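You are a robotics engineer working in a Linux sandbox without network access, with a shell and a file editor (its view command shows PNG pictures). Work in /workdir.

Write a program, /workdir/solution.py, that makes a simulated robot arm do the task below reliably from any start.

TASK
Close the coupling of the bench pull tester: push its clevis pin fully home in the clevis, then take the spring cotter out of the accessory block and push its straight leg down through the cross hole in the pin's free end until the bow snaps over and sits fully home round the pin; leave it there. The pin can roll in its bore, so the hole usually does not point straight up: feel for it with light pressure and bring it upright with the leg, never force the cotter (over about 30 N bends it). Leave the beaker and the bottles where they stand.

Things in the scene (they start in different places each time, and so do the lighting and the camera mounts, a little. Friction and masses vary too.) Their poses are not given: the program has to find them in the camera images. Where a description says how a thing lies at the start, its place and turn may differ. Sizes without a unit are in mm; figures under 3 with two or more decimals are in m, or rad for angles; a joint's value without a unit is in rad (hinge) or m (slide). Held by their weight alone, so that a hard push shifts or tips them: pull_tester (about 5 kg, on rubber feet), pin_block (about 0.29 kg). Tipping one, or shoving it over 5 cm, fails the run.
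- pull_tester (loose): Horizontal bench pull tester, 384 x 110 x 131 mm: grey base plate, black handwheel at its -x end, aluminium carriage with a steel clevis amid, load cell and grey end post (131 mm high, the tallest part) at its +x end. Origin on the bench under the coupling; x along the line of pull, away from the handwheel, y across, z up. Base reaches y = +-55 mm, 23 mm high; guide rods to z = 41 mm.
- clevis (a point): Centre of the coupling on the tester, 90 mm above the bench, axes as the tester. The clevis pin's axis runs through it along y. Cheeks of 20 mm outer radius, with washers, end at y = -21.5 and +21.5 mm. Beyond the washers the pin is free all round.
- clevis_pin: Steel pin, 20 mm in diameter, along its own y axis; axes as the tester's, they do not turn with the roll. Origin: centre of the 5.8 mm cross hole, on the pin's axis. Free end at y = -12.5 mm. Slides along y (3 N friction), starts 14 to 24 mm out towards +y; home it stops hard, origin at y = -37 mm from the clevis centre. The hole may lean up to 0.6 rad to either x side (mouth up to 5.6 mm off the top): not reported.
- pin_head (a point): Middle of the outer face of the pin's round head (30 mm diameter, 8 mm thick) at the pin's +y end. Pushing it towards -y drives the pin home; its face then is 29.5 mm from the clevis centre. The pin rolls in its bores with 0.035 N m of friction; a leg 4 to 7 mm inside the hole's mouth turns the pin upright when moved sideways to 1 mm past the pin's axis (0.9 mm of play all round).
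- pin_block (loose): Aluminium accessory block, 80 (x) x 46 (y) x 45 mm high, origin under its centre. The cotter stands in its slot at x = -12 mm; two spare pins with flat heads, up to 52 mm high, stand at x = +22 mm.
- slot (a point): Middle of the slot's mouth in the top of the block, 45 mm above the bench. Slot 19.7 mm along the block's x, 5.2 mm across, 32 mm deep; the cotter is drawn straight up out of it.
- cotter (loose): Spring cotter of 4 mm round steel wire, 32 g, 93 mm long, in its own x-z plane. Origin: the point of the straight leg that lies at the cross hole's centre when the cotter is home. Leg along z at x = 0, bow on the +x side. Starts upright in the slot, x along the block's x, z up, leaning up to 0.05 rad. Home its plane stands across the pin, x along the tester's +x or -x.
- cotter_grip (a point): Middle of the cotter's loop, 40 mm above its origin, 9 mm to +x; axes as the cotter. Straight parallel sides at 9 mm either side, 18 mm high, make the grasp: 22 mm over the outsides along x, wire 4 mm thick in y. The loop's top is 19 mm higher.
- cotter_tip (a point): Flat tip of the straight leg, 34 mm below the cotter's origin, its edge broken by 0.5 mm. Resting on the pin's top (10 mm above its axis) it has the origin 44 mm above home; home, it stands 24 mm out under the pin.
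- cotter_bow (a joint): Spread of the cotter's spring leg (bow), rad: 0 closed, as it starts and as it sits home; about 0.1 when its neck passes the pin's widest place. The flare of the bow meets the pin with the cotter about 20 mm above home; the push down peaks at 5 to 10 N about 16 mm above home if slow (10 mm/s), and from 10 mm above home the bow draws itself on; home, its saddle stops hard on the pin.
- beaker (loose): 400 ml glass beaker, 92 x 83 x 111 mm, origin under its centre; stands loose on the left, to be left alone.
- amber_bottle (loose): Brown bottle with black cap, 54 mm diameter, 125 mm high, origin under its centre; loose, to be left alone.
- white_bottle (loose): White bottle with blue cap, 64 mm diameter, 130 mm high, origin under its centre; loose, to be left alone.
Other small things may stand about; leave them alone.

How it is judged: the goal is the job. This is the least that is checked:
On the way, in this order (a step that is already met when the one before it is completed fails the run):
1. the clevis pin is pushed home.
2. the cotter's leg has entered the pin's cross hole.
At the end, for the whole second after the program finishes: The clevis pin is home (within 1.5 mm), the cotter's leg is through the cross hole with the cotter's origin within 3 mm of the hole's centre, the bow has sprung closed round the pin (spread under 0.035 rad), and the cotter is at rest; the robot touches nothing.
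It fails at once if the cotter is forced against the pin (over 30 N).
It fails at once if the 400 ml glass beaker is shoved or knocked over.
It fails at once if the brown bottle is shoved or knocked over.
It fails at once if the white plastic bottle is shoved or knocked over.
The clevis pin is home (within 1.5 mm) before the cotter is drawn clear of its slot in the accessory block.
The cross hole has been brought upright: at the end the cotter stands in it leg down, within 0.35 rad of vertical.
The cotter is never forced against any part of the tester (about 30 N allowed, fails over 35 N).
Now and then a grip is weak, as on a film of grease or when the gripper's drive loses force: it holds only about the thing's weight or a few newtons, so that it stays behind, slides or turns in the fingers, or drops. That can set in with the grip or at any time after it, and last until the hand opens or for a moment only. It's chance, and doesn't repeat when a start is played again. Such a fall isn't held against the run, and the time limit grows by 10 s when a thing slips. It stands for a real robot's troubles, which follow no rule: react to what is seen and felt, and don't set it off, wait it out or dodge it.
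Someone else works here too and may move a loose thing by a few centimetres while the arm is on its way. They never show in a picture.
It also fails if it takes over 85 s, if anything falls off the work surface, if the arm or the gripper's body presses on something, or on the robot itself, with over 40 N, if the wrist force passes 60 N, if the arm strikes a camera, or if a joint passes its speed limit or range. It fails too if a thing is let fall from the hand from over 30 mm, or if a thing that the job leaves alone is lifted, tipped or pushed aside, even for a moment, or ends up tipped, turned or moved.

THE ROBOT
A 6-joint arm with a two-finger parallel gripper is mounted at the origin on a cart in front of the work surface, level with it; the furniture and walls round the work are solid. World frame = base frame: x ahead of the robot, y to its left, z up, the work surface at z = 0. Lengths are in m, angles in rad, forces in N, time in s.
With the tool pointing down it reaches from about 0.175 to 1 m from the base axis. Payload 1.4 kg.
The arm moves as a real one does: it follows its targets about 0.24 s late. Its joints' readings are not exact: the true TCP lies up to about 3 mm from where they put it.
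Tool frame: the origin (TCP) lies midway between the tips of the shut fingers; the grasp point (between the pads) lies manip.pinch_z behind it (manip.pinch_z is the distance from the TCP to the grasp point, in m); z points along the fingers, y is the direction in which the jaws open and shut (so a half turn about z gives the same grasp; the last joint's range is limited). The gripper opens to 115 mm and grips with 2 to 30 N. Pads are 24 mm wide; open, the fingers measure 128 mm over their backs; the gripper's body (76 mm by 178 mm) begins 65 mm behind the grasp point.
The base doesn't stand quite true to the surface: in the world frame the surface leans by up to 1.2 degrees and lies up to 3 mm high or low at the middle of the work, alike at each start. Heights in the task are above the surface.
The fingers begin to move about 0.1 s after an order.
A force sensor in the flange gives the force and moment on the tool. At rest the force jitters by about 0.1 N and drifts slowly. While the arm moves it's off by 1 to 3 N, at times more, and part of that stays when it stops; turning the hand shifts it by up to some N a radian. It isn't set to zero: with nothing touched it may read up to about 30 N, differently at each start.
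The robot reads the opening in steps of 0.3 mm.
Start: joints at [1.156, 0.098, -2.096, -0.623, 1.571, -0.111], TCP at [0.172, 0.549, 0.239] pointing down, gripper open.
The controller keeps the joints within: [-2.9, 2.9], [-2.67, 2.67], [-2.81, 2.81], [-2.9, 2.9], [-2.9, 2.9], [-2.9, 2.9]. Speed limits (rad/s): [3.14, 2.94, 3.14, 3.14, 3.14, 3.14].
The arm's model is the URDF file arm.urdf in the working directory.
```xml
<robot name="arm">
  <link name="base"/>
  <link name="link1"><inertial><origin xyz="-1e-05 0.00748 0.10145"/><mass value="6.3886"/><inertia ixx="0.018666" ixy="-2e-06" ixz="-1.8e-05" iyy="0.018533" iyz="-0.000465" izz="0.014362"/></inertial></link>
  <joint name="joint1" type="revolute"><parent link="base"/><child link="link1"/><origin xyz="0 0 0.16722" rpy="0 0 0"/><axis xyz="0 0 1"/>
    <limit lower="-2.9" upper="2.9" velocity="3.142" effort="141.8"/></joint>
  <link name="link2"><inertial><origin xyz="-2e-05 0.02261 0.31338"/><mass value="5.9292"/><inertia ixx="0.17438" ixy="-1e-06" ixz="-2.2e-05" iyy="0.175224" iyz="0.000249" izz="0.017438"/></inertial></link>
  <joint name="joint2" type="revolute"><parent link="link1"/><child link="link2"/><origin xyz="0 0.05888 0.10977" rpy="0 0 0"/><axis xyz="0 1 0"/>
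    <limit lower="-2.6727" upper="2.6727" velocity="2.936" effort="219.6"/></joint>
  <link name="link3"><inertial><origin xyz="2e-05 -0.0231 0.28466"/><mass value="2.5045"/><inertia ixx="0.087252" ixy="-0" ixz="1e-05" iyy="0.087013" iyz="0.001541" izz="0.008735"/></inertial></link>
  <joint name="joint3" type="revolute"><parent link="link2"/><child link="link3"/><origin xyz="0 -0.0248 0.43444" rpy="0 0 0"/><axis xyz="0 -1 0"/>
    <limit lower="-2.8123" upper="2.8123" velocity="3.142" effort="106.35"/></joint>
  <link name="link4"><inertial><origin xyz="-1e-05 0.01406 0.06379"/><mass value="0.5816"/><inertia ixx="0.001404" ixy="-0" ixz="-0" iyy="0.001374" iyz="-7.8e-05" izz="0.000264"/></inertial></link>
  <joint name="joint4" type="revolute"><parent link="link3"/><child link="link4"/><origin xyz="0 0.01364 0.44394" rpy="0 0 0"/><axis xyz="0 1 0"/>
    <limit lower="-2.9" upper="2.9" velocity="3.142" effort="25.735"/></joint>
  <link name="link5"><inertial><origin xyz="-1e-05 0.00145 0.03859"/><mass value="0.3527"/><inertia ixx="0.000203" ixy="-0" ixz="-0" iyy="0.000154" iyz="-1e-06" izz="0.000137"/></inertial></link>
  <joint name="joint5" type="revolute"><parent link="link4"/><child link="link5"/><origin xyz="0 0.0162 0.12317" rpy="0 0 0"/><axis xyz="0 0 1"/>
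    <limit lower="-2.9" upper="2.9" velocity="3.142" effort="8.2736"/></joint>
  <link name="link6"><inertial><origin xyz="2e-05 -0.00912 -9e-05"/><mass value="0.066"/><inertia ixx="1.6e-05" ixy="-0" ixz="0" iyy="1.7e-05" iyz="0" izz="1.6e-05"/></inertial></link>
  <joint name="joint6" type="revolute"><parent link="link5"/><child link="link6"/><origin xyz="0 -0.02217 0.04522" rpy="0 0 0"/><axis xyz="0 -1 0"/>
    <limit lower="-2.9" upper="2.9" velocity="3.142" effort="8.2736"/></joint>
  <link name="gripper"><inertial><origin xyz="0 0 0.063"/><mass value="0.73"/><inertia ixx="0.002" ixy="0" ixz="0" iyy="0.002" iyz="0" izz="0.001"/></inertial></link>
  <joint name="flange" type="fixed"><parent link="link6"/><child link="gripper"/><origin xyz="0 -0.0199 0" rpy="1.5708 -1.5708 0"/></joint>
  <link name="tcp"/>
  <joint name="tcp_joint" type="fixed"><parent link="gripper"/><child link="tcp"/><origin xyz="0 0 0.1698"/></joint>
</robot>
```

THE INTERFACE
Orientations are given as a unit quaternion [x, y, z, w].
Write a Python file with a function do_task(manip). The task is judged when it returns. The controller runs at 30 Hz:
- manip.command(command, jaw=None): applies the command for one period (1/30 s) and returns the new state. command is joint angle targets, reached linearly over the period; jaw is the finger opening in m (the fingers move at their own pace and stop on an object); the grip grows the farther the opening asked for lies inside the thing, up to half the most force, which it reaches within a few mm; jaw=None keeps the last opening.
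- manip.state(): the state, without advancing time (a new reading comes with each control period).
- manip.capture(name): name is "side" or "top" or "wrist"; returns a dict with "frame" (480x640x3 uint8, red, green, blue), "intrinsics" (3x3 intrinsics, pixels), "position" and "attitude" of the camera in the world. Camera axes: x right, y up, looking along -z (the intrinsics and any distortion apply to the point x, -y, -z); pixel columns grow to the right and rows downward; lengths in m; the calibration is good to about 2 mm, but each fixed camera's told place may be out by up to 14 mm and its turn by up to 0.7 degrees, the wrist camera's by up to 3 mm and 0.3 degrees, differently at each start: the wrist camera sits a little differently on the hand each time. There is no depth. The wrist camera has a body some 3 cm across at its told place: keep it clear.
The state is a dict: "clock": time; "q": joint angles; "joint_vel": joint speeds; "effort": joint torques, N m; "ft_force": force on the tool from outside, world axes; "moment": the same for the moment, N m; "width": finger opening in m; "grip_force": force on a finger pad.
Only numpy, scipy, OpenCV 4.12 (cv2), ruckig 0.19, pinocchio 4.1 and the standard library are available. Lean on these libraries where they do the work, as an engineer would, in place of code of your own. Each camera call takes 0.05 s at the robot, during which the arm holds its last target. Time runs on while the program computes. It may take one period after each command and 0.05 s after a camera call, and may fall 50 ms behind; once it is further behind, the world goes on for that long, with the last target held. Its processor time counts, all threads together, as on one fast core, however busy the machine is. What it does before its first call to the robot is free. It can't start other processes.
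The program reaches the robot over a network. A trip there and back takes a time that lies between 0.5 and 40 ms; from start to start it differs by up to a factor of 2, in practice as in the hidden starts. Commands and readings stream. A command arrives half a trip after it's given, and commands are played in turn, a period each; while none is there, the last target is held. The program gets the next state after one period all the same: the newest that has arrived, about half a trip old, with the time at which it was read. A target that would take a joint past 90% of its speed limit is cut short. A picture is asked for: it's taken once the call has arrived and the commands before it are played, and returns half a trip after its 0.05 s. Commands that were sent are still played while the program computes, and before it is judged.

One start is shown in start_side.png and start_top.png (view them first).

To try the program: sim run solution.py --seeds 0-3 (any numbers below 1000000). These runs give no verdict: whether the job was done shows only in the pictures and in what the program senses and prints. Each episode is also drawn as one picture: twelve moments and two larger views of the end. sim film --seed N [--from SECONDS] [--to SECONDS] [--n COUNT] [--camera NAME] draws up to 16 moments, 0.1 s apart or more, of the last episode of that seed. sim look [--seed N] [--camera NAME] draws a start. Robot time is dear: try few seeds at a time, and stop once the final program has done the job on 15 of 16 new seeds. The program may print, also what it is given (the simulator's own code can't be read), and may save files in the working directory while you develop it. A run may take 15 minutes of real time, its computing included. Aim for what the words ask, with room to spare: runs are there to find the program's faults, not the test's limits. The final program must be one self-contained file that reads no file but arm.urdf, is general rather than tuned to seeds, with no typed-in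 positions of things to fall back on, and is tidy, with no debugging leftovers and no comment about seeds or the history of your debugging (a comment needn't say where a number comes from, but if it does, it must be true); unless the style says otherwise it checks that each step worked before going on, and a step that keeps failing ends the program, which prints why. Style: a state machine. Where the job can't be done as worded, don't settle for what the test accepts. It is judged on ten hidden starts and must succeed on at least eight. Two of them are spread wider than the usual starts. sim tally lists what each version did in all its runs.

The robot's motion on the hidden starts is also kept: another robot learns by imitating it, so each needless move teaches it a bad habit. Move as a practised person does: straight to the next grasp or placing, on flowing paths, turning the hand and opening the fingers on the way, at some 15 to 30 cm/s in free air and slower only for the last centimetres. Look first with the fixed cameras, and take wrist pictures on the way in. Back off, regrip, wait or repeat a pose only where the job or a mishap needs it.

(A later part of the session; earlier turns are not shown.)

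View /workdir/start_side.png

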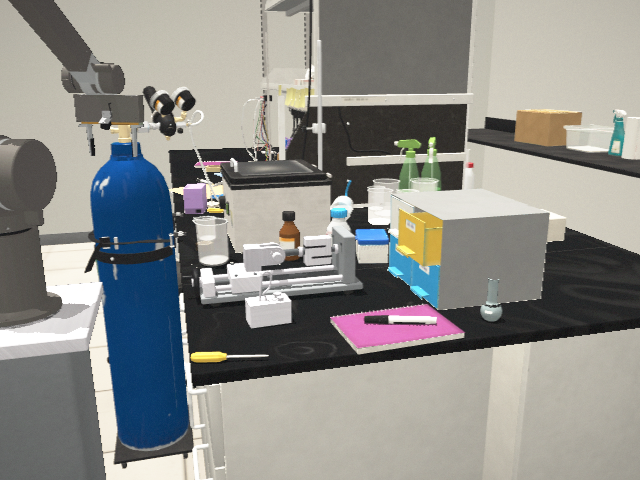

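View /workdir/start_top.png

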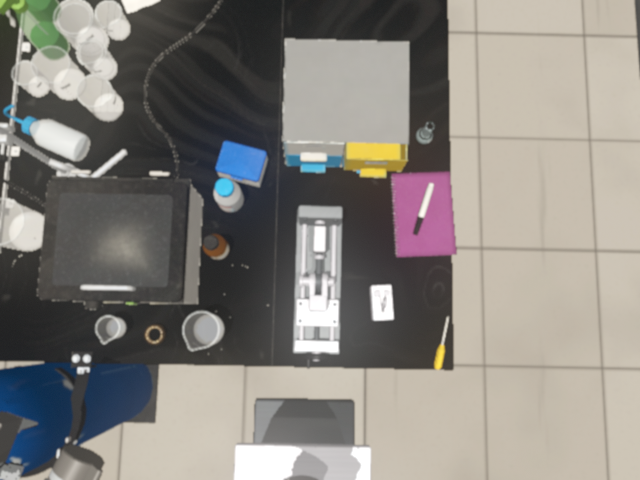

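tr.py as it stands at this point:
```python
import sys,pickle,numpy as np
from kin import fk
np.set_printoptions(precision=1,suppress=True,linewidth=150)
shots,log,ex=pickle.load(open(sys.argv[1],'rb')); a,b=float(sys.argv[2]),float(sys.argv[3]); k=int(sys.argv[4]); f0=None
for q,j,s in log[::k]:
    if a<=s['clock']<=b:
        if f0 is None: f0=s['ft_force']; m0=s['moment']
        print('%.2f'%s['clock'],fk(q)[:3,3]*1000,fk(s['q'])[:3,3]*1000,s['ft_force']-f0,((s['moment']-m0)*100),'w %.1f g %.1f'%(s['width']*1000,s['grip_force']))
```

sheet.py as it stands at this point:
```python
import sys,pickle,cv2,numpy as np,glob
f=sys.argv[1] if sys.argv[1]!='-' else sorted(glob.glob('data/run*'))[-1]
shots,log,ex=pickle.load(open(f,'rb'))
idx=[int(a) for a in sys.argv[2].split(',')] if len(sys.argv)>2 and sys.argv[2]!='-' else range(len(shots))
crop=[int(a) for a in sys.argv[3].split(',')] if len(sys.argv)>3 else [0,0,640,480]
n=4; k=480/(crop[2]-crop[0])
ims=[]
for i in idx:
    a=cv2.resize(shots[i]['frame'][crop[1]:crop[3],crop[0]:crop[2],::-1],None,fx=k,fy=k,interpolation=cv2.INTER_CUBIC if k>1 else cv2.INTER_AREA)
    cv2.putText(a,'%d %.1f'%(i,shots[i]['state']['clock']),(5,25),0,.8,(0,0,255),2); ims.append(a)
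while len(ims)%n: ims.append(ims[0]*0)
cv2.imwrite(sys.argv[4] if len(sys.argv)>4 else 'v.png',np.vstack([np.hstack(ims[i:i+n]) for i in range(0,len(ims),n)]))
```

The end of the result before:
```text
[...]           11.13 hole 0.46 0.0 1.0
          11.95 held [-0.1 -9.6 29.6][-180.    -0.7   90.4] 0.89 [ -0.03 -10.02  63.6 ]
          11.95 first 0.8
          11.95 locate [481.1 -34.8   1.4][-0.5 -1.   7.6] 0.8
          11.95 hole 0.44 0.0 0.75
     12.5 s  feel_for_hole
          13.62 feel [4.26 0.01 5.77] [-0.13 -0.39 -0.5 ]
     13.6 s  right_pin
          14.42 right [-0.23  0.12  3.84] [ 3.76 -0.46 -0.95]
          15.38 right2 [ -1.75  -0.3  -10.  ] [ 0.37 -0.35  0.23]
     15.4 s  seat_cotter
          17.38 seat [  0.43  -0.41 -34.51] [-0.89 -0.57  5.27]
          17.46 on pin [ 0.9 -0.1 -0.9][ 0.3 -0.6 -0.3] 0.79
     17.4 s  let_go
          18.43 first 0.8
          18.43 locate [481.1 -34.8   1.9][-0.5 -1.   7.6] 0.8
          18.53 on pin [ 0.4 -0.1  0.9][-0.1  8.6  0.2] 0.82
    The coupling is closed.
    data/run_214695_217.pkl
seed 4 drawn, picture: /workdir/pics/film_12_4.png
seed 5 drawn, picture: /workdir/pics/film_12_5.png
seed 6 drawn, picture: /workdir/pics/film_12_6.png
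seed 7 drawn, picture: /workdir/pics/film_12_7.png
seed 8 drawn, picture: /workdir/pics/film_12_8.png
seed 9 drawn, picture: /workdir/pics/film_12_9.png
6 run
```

```bash
cd /workdir; python tr.py data/run_214665_738.pkl 9.7 11.0 1; echo; python tr.py data/run_214668_472.pkl 10.2 12.3 2;echo; python tr.py data/run_214668_472.pkl 14.4 19.2 4; python sheet.py data/run_214668_472.pkl 7,8,9,10,11,12,13 170,150,410,400
```

View /workdir/v.png

```text
9.72 [ 398.  -252.5   78.6] [ 398.4 -252.8   79.8] [0. 0. 0.] [0. 0. 0.] w 33.6 g 0.0
9.76 [ 398.  -252.5   78.6] [ 398.4 -252.8   79.7] [ 0.2 -0.3  0.2] [-1.3 -1.4  0.5] w 28.4 g 0.0
9.79 [ 398.  -252.5   78.6] [ 398.3 -252.8   79.5] [ 0.2 -0.5 -0. ] [-1.2 -0.6  0.8] w 23.2 g 0.0
9.82 [ 398.  -252.5   78.6] [ 398.3 -252.8   79.5] [ 0.3 -0.4  1.1] [-0.1  0.5 -0.1] w 21.2 g 15.0
9.86 [ 398.  -252.5   78.6] [ 398.4 -252.8   79.4] [0.  0.1 1.4] [1.3 2.6 1.9] w 21.2 g 15.0
9.89 [ 398.  -252.5   78.6] [ 398.4 -252.9   79.4] [-0.2 -0.   1.9] [0.8 4.1 0.8] w 21.2 g 15.0
9.93 [ 398.  -252.5   78.6] [ 398.4 -252.9   79.4] [-0.1  0.   2.6] [2.1 4.2 1.1] w 21.2 g 15.0
9.96 [ 398.  -252.5   78.8] [ 398.4 -252.9   79.3] [-0.4  0.   2.8] [2.3 4.4 1.4] w 21.2 g 15.0
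9.99 [ 398.  -252.4   79.4] [ 398.4 -252.9   79.2] [-0.3  0.   0.9] [0.6 6.2 1. ] w 21.2 g 11.2
10.03 [ 398.  -252.4   80.5] [ 398.3 -252.8   79.1] [ 0.1 -0.   0.5] [0.7 4.2 1.9] w 21.8 g 4.3
10.06 [ 398.3 -252.8   79.1] [ 398.2 -252.7   79. ] [-0.4  0.1 -0. ] [1.9 4.  1.8] w 21.8 g 3.2
10.09 [ 398.2 -252.7   78.9] [ 398.1 -252.7   78.9] [-0.4  0.4  0.5] [0.5 1.8 1. ] w 21.8 g 3.0
10.12 [ 398.1 -252.5   78.7] [ 398.  -252.5   78.8] [0.  0.4 0.5] [0.1 0.8 0.8] w 21.8 g 3.0
10.16 [ 398.  -252.5   78.6] [ 397.9 -252.5   78.7] [0.1 0.2 0.4] [-0.6 -0.7  0.9] w 21.8 g 2.9
10.19 [ 398.  -252.5   78.6] [ 397.9 -252.5   78.7] [-0.1  0.   0.6] [-1.  -0.3  1.1] w 21.8 g 2.9
10.22 [ 398.  -252.5   78.6] [ 397.9 -252.5   78.7] [-0.2 -0.1  0.4] [-0.2 -0.4  0.3] w 21.8 g 2.9
10.26 [ 398.  -252.5   78.6] [ 397.9 -252.5   78.7] [ 0.2 -0.2  0.2] [-0.7 -0.8  0.9] w 21.8 g 2.9
10.29 [ 398.  -252.5   78.6] [ 397.9 -252.5   78.7] [0.1 0.  0.2] [ 0.6 -1.   0.4] w 21.8 g 2.9
10.32 [ 398.  -252.5   78.6] [ 397.9 -252.5   78.7] [-0.2 -0.1  0. ] [-1.3 -0.8  0.6] w 21.8 g 0.5
10.36 [ 398.  -252.5   78.6] [ 397.9 -252.5   78.7] [-0.3  0.2  0.2] [-0.   0.4  0.7] w 24.4 g 0.0
10.39 [ 398.  -252.5   78.6] [ 397.9 -252.5   78.7] [-0.3 -0.  -0.1] [ 0.3 -0.2  0.9] w 28.1 g 0.0
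10.43 [ 398.  -252.5   78.6] [ 397.9 -252.5   78.7] [-0.1  0.1 -0. ] [-0.4  1.   0.6] w 32.7 g 0.0
10.46 [ 398.  -252.5   78.6] [ 397.9 -252.5   78.7] [-0.1  0.2 -0.1] [-0.8 -1.1  0.9] w 37.6 g 0.0
10.49 [ 398.  -252.5   78.6] [ 397.9 -252.5   78.7] [ 0.   0.2 -0.1] [-1.2 -0.4  1. ] w 42.8 g 0.0
10.53 [ 398.  -252.5   78.6] [ 397.9 -252.5   78.7] [-0.1  0.1  0.2] [-0.8 -0.4  1.1] w 47.6 g 0.0
10.56 [ 398.  -252.5   78.6] [ 397.9 -252.5   78.7] [-0.2  0.1  0.1] [-0.3  0.1  0.4] w 48.2 g 0.0
10.59 [ 398.  -252.5   78.6] [ 397.9 -252.5   78.7] [-0.2 -0.   0.2] [-1.4  0.2  1. ] w 45.6 g 0.0
10.62 [ 398.  -252.5   78.6] [ 397.9 -252.5   78.7] [0.1 0.2 0.2] [-0.6 -0.   1. ] w 41.9 g 0.0
10.66 [ 398.  -252.5   78.6] [ 397.9 -252.5   78.7] [-0.1 -0.1  0.3] [-1.5  0.   1.2] w 37.3 g 0.0
10.69 [ 398.  -252.5   78.6] [ 397.9 -252.5   78.7] [-0.4  0.1  0.3] [-0.6  0.2  0.9] w 32.1 g 0.0
10.72 [ 398.  -252.5   78.6] [ 397.9 -252.5   78.6] [-0.3 -0.1  0.2] [-0.3 -0.1  0.9] w 27.3 g 0.0
10.76 [ 398.  -252.5   78.6] [ 397.9 -252.5   78.6] [-0.5 -0.   0.3] [0.5 3.3 0.8] w 21.8 g 0.2
10.79 [ 398.  -252.5   78.6] [ 397.9 -252.5   78.6] [-0.4 -0.1  0.7] [-0.5  2.4  0. ] w 21.2 g 15.0
10.82 [ 398.  -252.5   78.6] [ 397.9 -252.5   78.6] [-0.3  0.1  0.5] [ 0.9  2.5 -0.8] w 21.2 g 15.0
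10.86 [ 398.  -252.5   78.6] [ 397.9 -252.5   78.6] [-0.2  0.1  0.6] [-0.1  2.9 -0.7] w 21.2 g 15.0
10.89 [ 398.  -252.5   78.6] [ 397.9 -252.5   78.6] [-0.3  0.2  0.8] [0.1 2.6 1. ] w 21.2 g 15.0
10.93 [ 398.  -252.5   78.8] [ 397.9 -252.5   78.6] [-0.5  0.2  0.8] [-0.1  2.7  0.6] w 21.2 g 15.0
10.96 [ 398.  -252.5   79.4] [ 397.9 -252.5   78.6] [-0.4  0.2  0.8] [0.5 3.5 0. ] w 21.2 g 15.0
10.99 [ 398.  -252.5   80.5] [ 397.9 -252.5   78.6] [-0.6  0.3  0.8] [0.8 3.4 0.5] w 21.2 g 15.0

10.32 [ 424.  -250.6  108.2] [ 423.6 -250.3   98. ] [0. 0. 0.] [0. 0. 0.] w 21.2 g 15.0
10.38 [ 423.9 -250.5  113. ] [ 424.  -250.6  101.9] [-0.3 -0.7  1. ] [-0.1  0.3 -0.1] w 21.2 g 15.0
10.45 [ 423.8 -250.5  119.9] [ 424.2 -250.7  104.7] [ 0.7 -0.   0.9] [ 1.7 -0.2 -0.2] w 21.2 g 15.0
10.52 [ 423.8 -250.4  128.3] [ 423.8 -250.4  107.1] [ 0.4 -0.1  0.5] [ 2.3 -0.2 -0.1] w 21.2 g 15.0
10.58 [ 423.9 -250.1  136.9] [ 423.4 -250.1  110.7] [0.3 0.1 0.8] [ 1.   0.7 -0.7] w 21.2 g 15.0
10.65 [ 425.6 -248.3  144.2] [ 423.2 -250.   116.2] [-0.3  0.4  1.3] [1.4 0.2 0.8] w 21.2 g 15.0
10.72 [ 430.  -243.8  148.8] [ 423.4 -250.1  123.5] [-1.   0.2  0.7] [ 0.1 -0.7  0.5] w 21.2 g 15.0
10.78 [ 436.4 -236.1  150.9] [ 424.2 -250.2  131.5] [-0.5 -0.9  1. ] [-1.   1.9  0.3] w 21.2 g 15.0
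10.85 [ 443.6 -225.7  152.1] [ 426.2 -248.8  138.9] [-0.6 -0.1  1.6] [-3.1  2.8  1. ] w 21.2 g 15.0
10.92 [ 450.7 -214.   153.8] [ 429.9 -245.1  144.7] [ 0.4 -0.3  0.6] [-2.9  2.4 -0.3] w 21.2 g 15.0
10.98 [ 457.9 -202.   156.3] [ 435.  -238.8  148.4] [ 1.1 -0.1  0.6] [-2.8  1.8 -0.7] w 21.2 g 15.0
11.05 [ 465.  -190.1  158.9] [ 440.9 -230.   150.3] [0.1 0.4 0.8] [-3.1  2.   1. ] w 21.2 g 15.0
11.12 [ 472.2 -178.2  161.4] [ 447.  -219.8  151.9] [-0.   0.7 -0.8] [-1.3  0.9  0.4] w 21.2 g 15.0
11.18 [ 479.4 -166.3  163.9] [ 453.6 -208.8  153.8] [-0.7  0.1  0.8] [-0.5  0.9 -0.6] w 21.2 g 15.0
11.25 [ 486.5 -154.3  166.5] [ 460.6 -197.5  156.2] [-1.2 -0.7  1.5] [0.3 0.8 0.3] w 21.2 g 15.0
11.32 [ 493.7 -142.4  169. ] [ 467.7 -185.9  158.8] [ 0.6 -1.3  0.9] [1.  0.2 0.2] w 21.2 g 15.0
11.38 [ 500.8 -130.5  171.5] [ 474.8 -174.2  161.4] [ 0.  -0.5 -0.3] [-0.8 -1.6  0.9] w 21.2 g 15.0
11.45 [ 508.  -118.6  174.1] [ 481.9 -162.4  163.9] [ 0.3 -0.5  1. ] [ 0.7 -0.5 -0.2] w 21.8 g 3.9
11.52 [ 515.2 -106.6  176.6] [ 489.1 -150.6  166.7] [-0.4 -0.4  0.2] [ 0.8 -0.6  1.4] w 21.8 g 2.6
11.58 [522.3 -94.7 179.1] [ 496.3 -138.7  169.7] [ 0.3 -0.9  0.9] [0.6 2.7 0.9] w 21.2 g 15.0
11.65 [529.5 -82.8 181.7] [ 503.6 -126.9  172.6] [0.4 0.7 0.6] [1.6 1.7 0.3] w 21.2 g 15.0
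11.72 [536.6 -70.9 184.2] [ 510.7 -115.   175.2] [-0.7 -1.1  1.4] [0.4 1.1 1.9] w 21.2 g 15.0
11.78 [543.8 -58.9 186.7] [ 517.8 -103.1  177.8] [-0.6 -1.4 -0.9] [-0.5  0.8  1.3] w 21.2 g 15.0
11.85 [551.  -47.1 189.3] [524.9 -91.1 180.2] [ 0.6  0.  -0.3] [1.7 1.5 1. ] w 21.2 g 15.0
11.92 [558.1 -36.5 191.8] [532.1 -79.2 182.7] [ 0.7 -0.2  1.6] [0.8 0.8 0.4] w 21.2 g 15.0
11.98 [564.8 -28.5 194.3] [539.2 -67.3 185.3] [1.  0.2 0.7] [0.7 0.5 1.1] w 21.2 g 15.0
12.12 [569.6 -23.6 196.8] [553.1 -45.7 190.3] [0.8 1.1 1.4] [ 5.7 -1.   0.8] w 21.2 g 15.0
12.18 [571.4 -21.1 198.6] [558.6 -38.3 192.3] [0.3 0.4 0.7] [ 1.8 -0.2  1.8] w 21.2 g 15.0
12.25 [571.1 -19.7 198.1] [562.6 -32.6 193.8] [0.9 0.  1.3] [ 3.4 -0.6  0.6] w 21.2 g 15.0

14.45 [574.7  -9.4 165.5] [574.6  -9.4 167.5] [0. 0. 0.] [0. 0. 0.] w 21.2 g 15.0
14.58 [574.7  -9.4 166.9] [574.6  -9.4 166.4] [-0.4 -0.1  0.9] [ 0.9 10.6 -0.4] w 21.2 g 15.0
14.72 [577.   -9.7 166.6] [574.4  -9.4 165.8] [-0.4  0.1  0.9] [ 0.9  7.3 -0.3] w 21.2 g 15.0
14.85 [581.5 -10.4 165.6] [574.3  -9.4 165.5] [ 0.9 -0.1  0.5] [ -2.5 -18.5   0.1] w 21.2 g 15.0
14.98 [587.1 -11.2 164. ] [577.6  -9.7 165.7] [ 0.  -0.7  0.7] [ -0.7 -13.9   1.4] w 21.2 g 15.0
15.12 [592.6 -12.  161.7] [582.6 -10.  164.7] [0.7 0.  0.8] [ -0.1 -11.    1.2] w 21.2 g 15.0
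15.25 [597.1 -12.7 159.4] [588.6 -10.6 163.2] [ 0.9  0.1 -0.2] [  1.1 -15.1   3.5] w 21.2 g 15.0
15.38 [599.7 -13.1 157.8] [594.1 -11.4 161.1] [0.7 0.2 1.2] [  1.5 -14.7   3.6] w 21.2 g 15.0
15.52 [600.  -13.1 157.3] [598.4 -12.  159. ] [-0.2  0.9  0.2] [  2.2 -12.5   5.5] w 21.2 g 15.0
15.65 [598.8 -13.  154.5] [600.3 -12.3 157.5] [ 0.3 -0.3  0.1] [  0.2 -20.4   5.9] w 21.2 g 15.0
15.78 [597.5 -12.8 151.5] [599.4 -12.4 156. ] [ 1.1  0.1 -0.1] [  1.4 -28.1   5.7] w 21.2 g 15.0
15.92 [596.2 -12.7 148.4] [598.4 -12.6 154.4] [ 0.9  0.5 -0.2] [  2.  -28.8   4.6] w 21.2 g 15.0
16.05 [594.9 -12.5 145.3] [597.2 -12.7 151.4] [ 0.2 -0.3  0.6] [  0.9 -28.1   5.2] w 21.2 g 15.0
16.18 [593.6 -12.3 142.3] [595.7 -12.6 147.9] [ 0.9  0.5 -0.1] [  2.  -28.5   4.6] w 21.2 g 15.0
16.32 [592.7 -12.2 140.1] [594.6 -12.5 144.8] [ 0.8  0.2 -0.7] [  0.7 -28.9   5.3] w 21.2 g 15.0
16.45 [592.7 -12.2 140.1] [593.4 -12.3 142. ] [ 1.3 -0.1 -0.2] [ -0.6 -28.2   5.2] w 21.2 g 15.0
16.66 [592.9 -12.3 140.8] [593.  -12.3 140.5] [1.  0.1 0.2] [  1.1 -31.    5.4] w 21.2 g 15.0
16.79 [592.9 -12.3 140.8] [593.  -12.3 140.5] [ 0.9  0.3 -0.1] [  0.8 -30.7   5.7] w 24.4 g 0.1
16.93 [592.9 -12.3 140.8] [592.9 -12.3 140.5] [ 0.6  0.4 -0.1] [ -0.1 -27.4   5.1] w 27.8 g 0.0
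17.12 [592.9 -12.3 140.8] [592.6 -12.2 140.4] [ 1.   0.1 -0.1] [  0.1 -29.3   5.4] w 28.1 g 0.1
17.26 [592.7 -12.2 138.9] [592.6 -12.2 140.4] [ 0.9 -0.1 -0.3] [  1.1 -28.3   5.6] w 28.1 g 0.1
17.39 [592.3 -12.2 133.6] [592.7 -12.2 140.4] [ 0.8 -0.1  0.2] [  0.5 -28.3   5.8] w 28.1 g 0.1
17.52 [592.2 -12.2 132.5] [592.7 -12.2 137.6] [ 0.8 -0.1 -0.7] [  1.3 -28.5   5.4] w 28.1 g 0.0
17.66 [592.2 -12.2 132.5] [592.4 -12.2 133.7] [ 1.2  0.  -0.3] [  0.6 -28.3   6.4] w 28.1 g 0.0
17.79 [592.2 -12.2 132.5] [592.1 -12.2 132.5] [ 0.8  0.4 -0.3] [  0.4 -29.4   5.5] w 27.3 g 0.0
17.93 [592.2 -12.2 132.5] [592.2 -12.2 132.6] [ 0.8  0.5 -0.4] [  1.5 -31.4   6.8] w 21.2 g 15.0
18.06 [591.4 -12.  133. ] [592.2 -12.2 132.7] [ 0.8  0.4 -0.6] [ -0.3 -31.3   6.1] w 21.2 g 15.0
18.19 [591.2 -12.  133.1] [592.2 -12.2 132.7] [ 0.7  0.3 -0.4] [ -1.  -32.1   6.7] w 21.2 g 15.0
18.32 [589.5 -11.7 134.3] [592.  -12.1 132.6] [1.5 0.2 0.2] [ -2.5 -45.9   6.1] w 21.2 g 15.0
18.46 [586.1 -11.2 136.3] [591.5 -12.1 133. ] [0.3 0.  0.1] [ -0.  -15.8   6.3] w 21.2 g 15.0
18.59 [581.6 -10.6 138.4] [589.4 -11.8 134.2] [ 0.4 -0.2  0.7] [3.8 5.3 6.3] w 21.2 g 15.0
18.73 [577.   -9.9 140.1] [586.  -11.6 136.2] [-0.1  0.5  2.3] [10.9 14.5  2. ] w 21.2 g 15.0
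18.86 [573.2  -9.3 141. ] [581.7 -11.2 138.2] [1.  0.6 4.2] [13.6 11.4  0.3] w 21.2 g 15.0
18.99 [571.2  -9.  141.4] [577.3 -10.6 139.8] [0.8 0.7 2.5] [ 9.  -5.8 -0.5] w 21.2 g 15.0
19.12 [571.1  -9.  140.8] [573.6 -10.1 140.9] [ 3.7 -0.2  2.2] [  2.5 -48.5  -1.3] w 21.2 g 15.0
```

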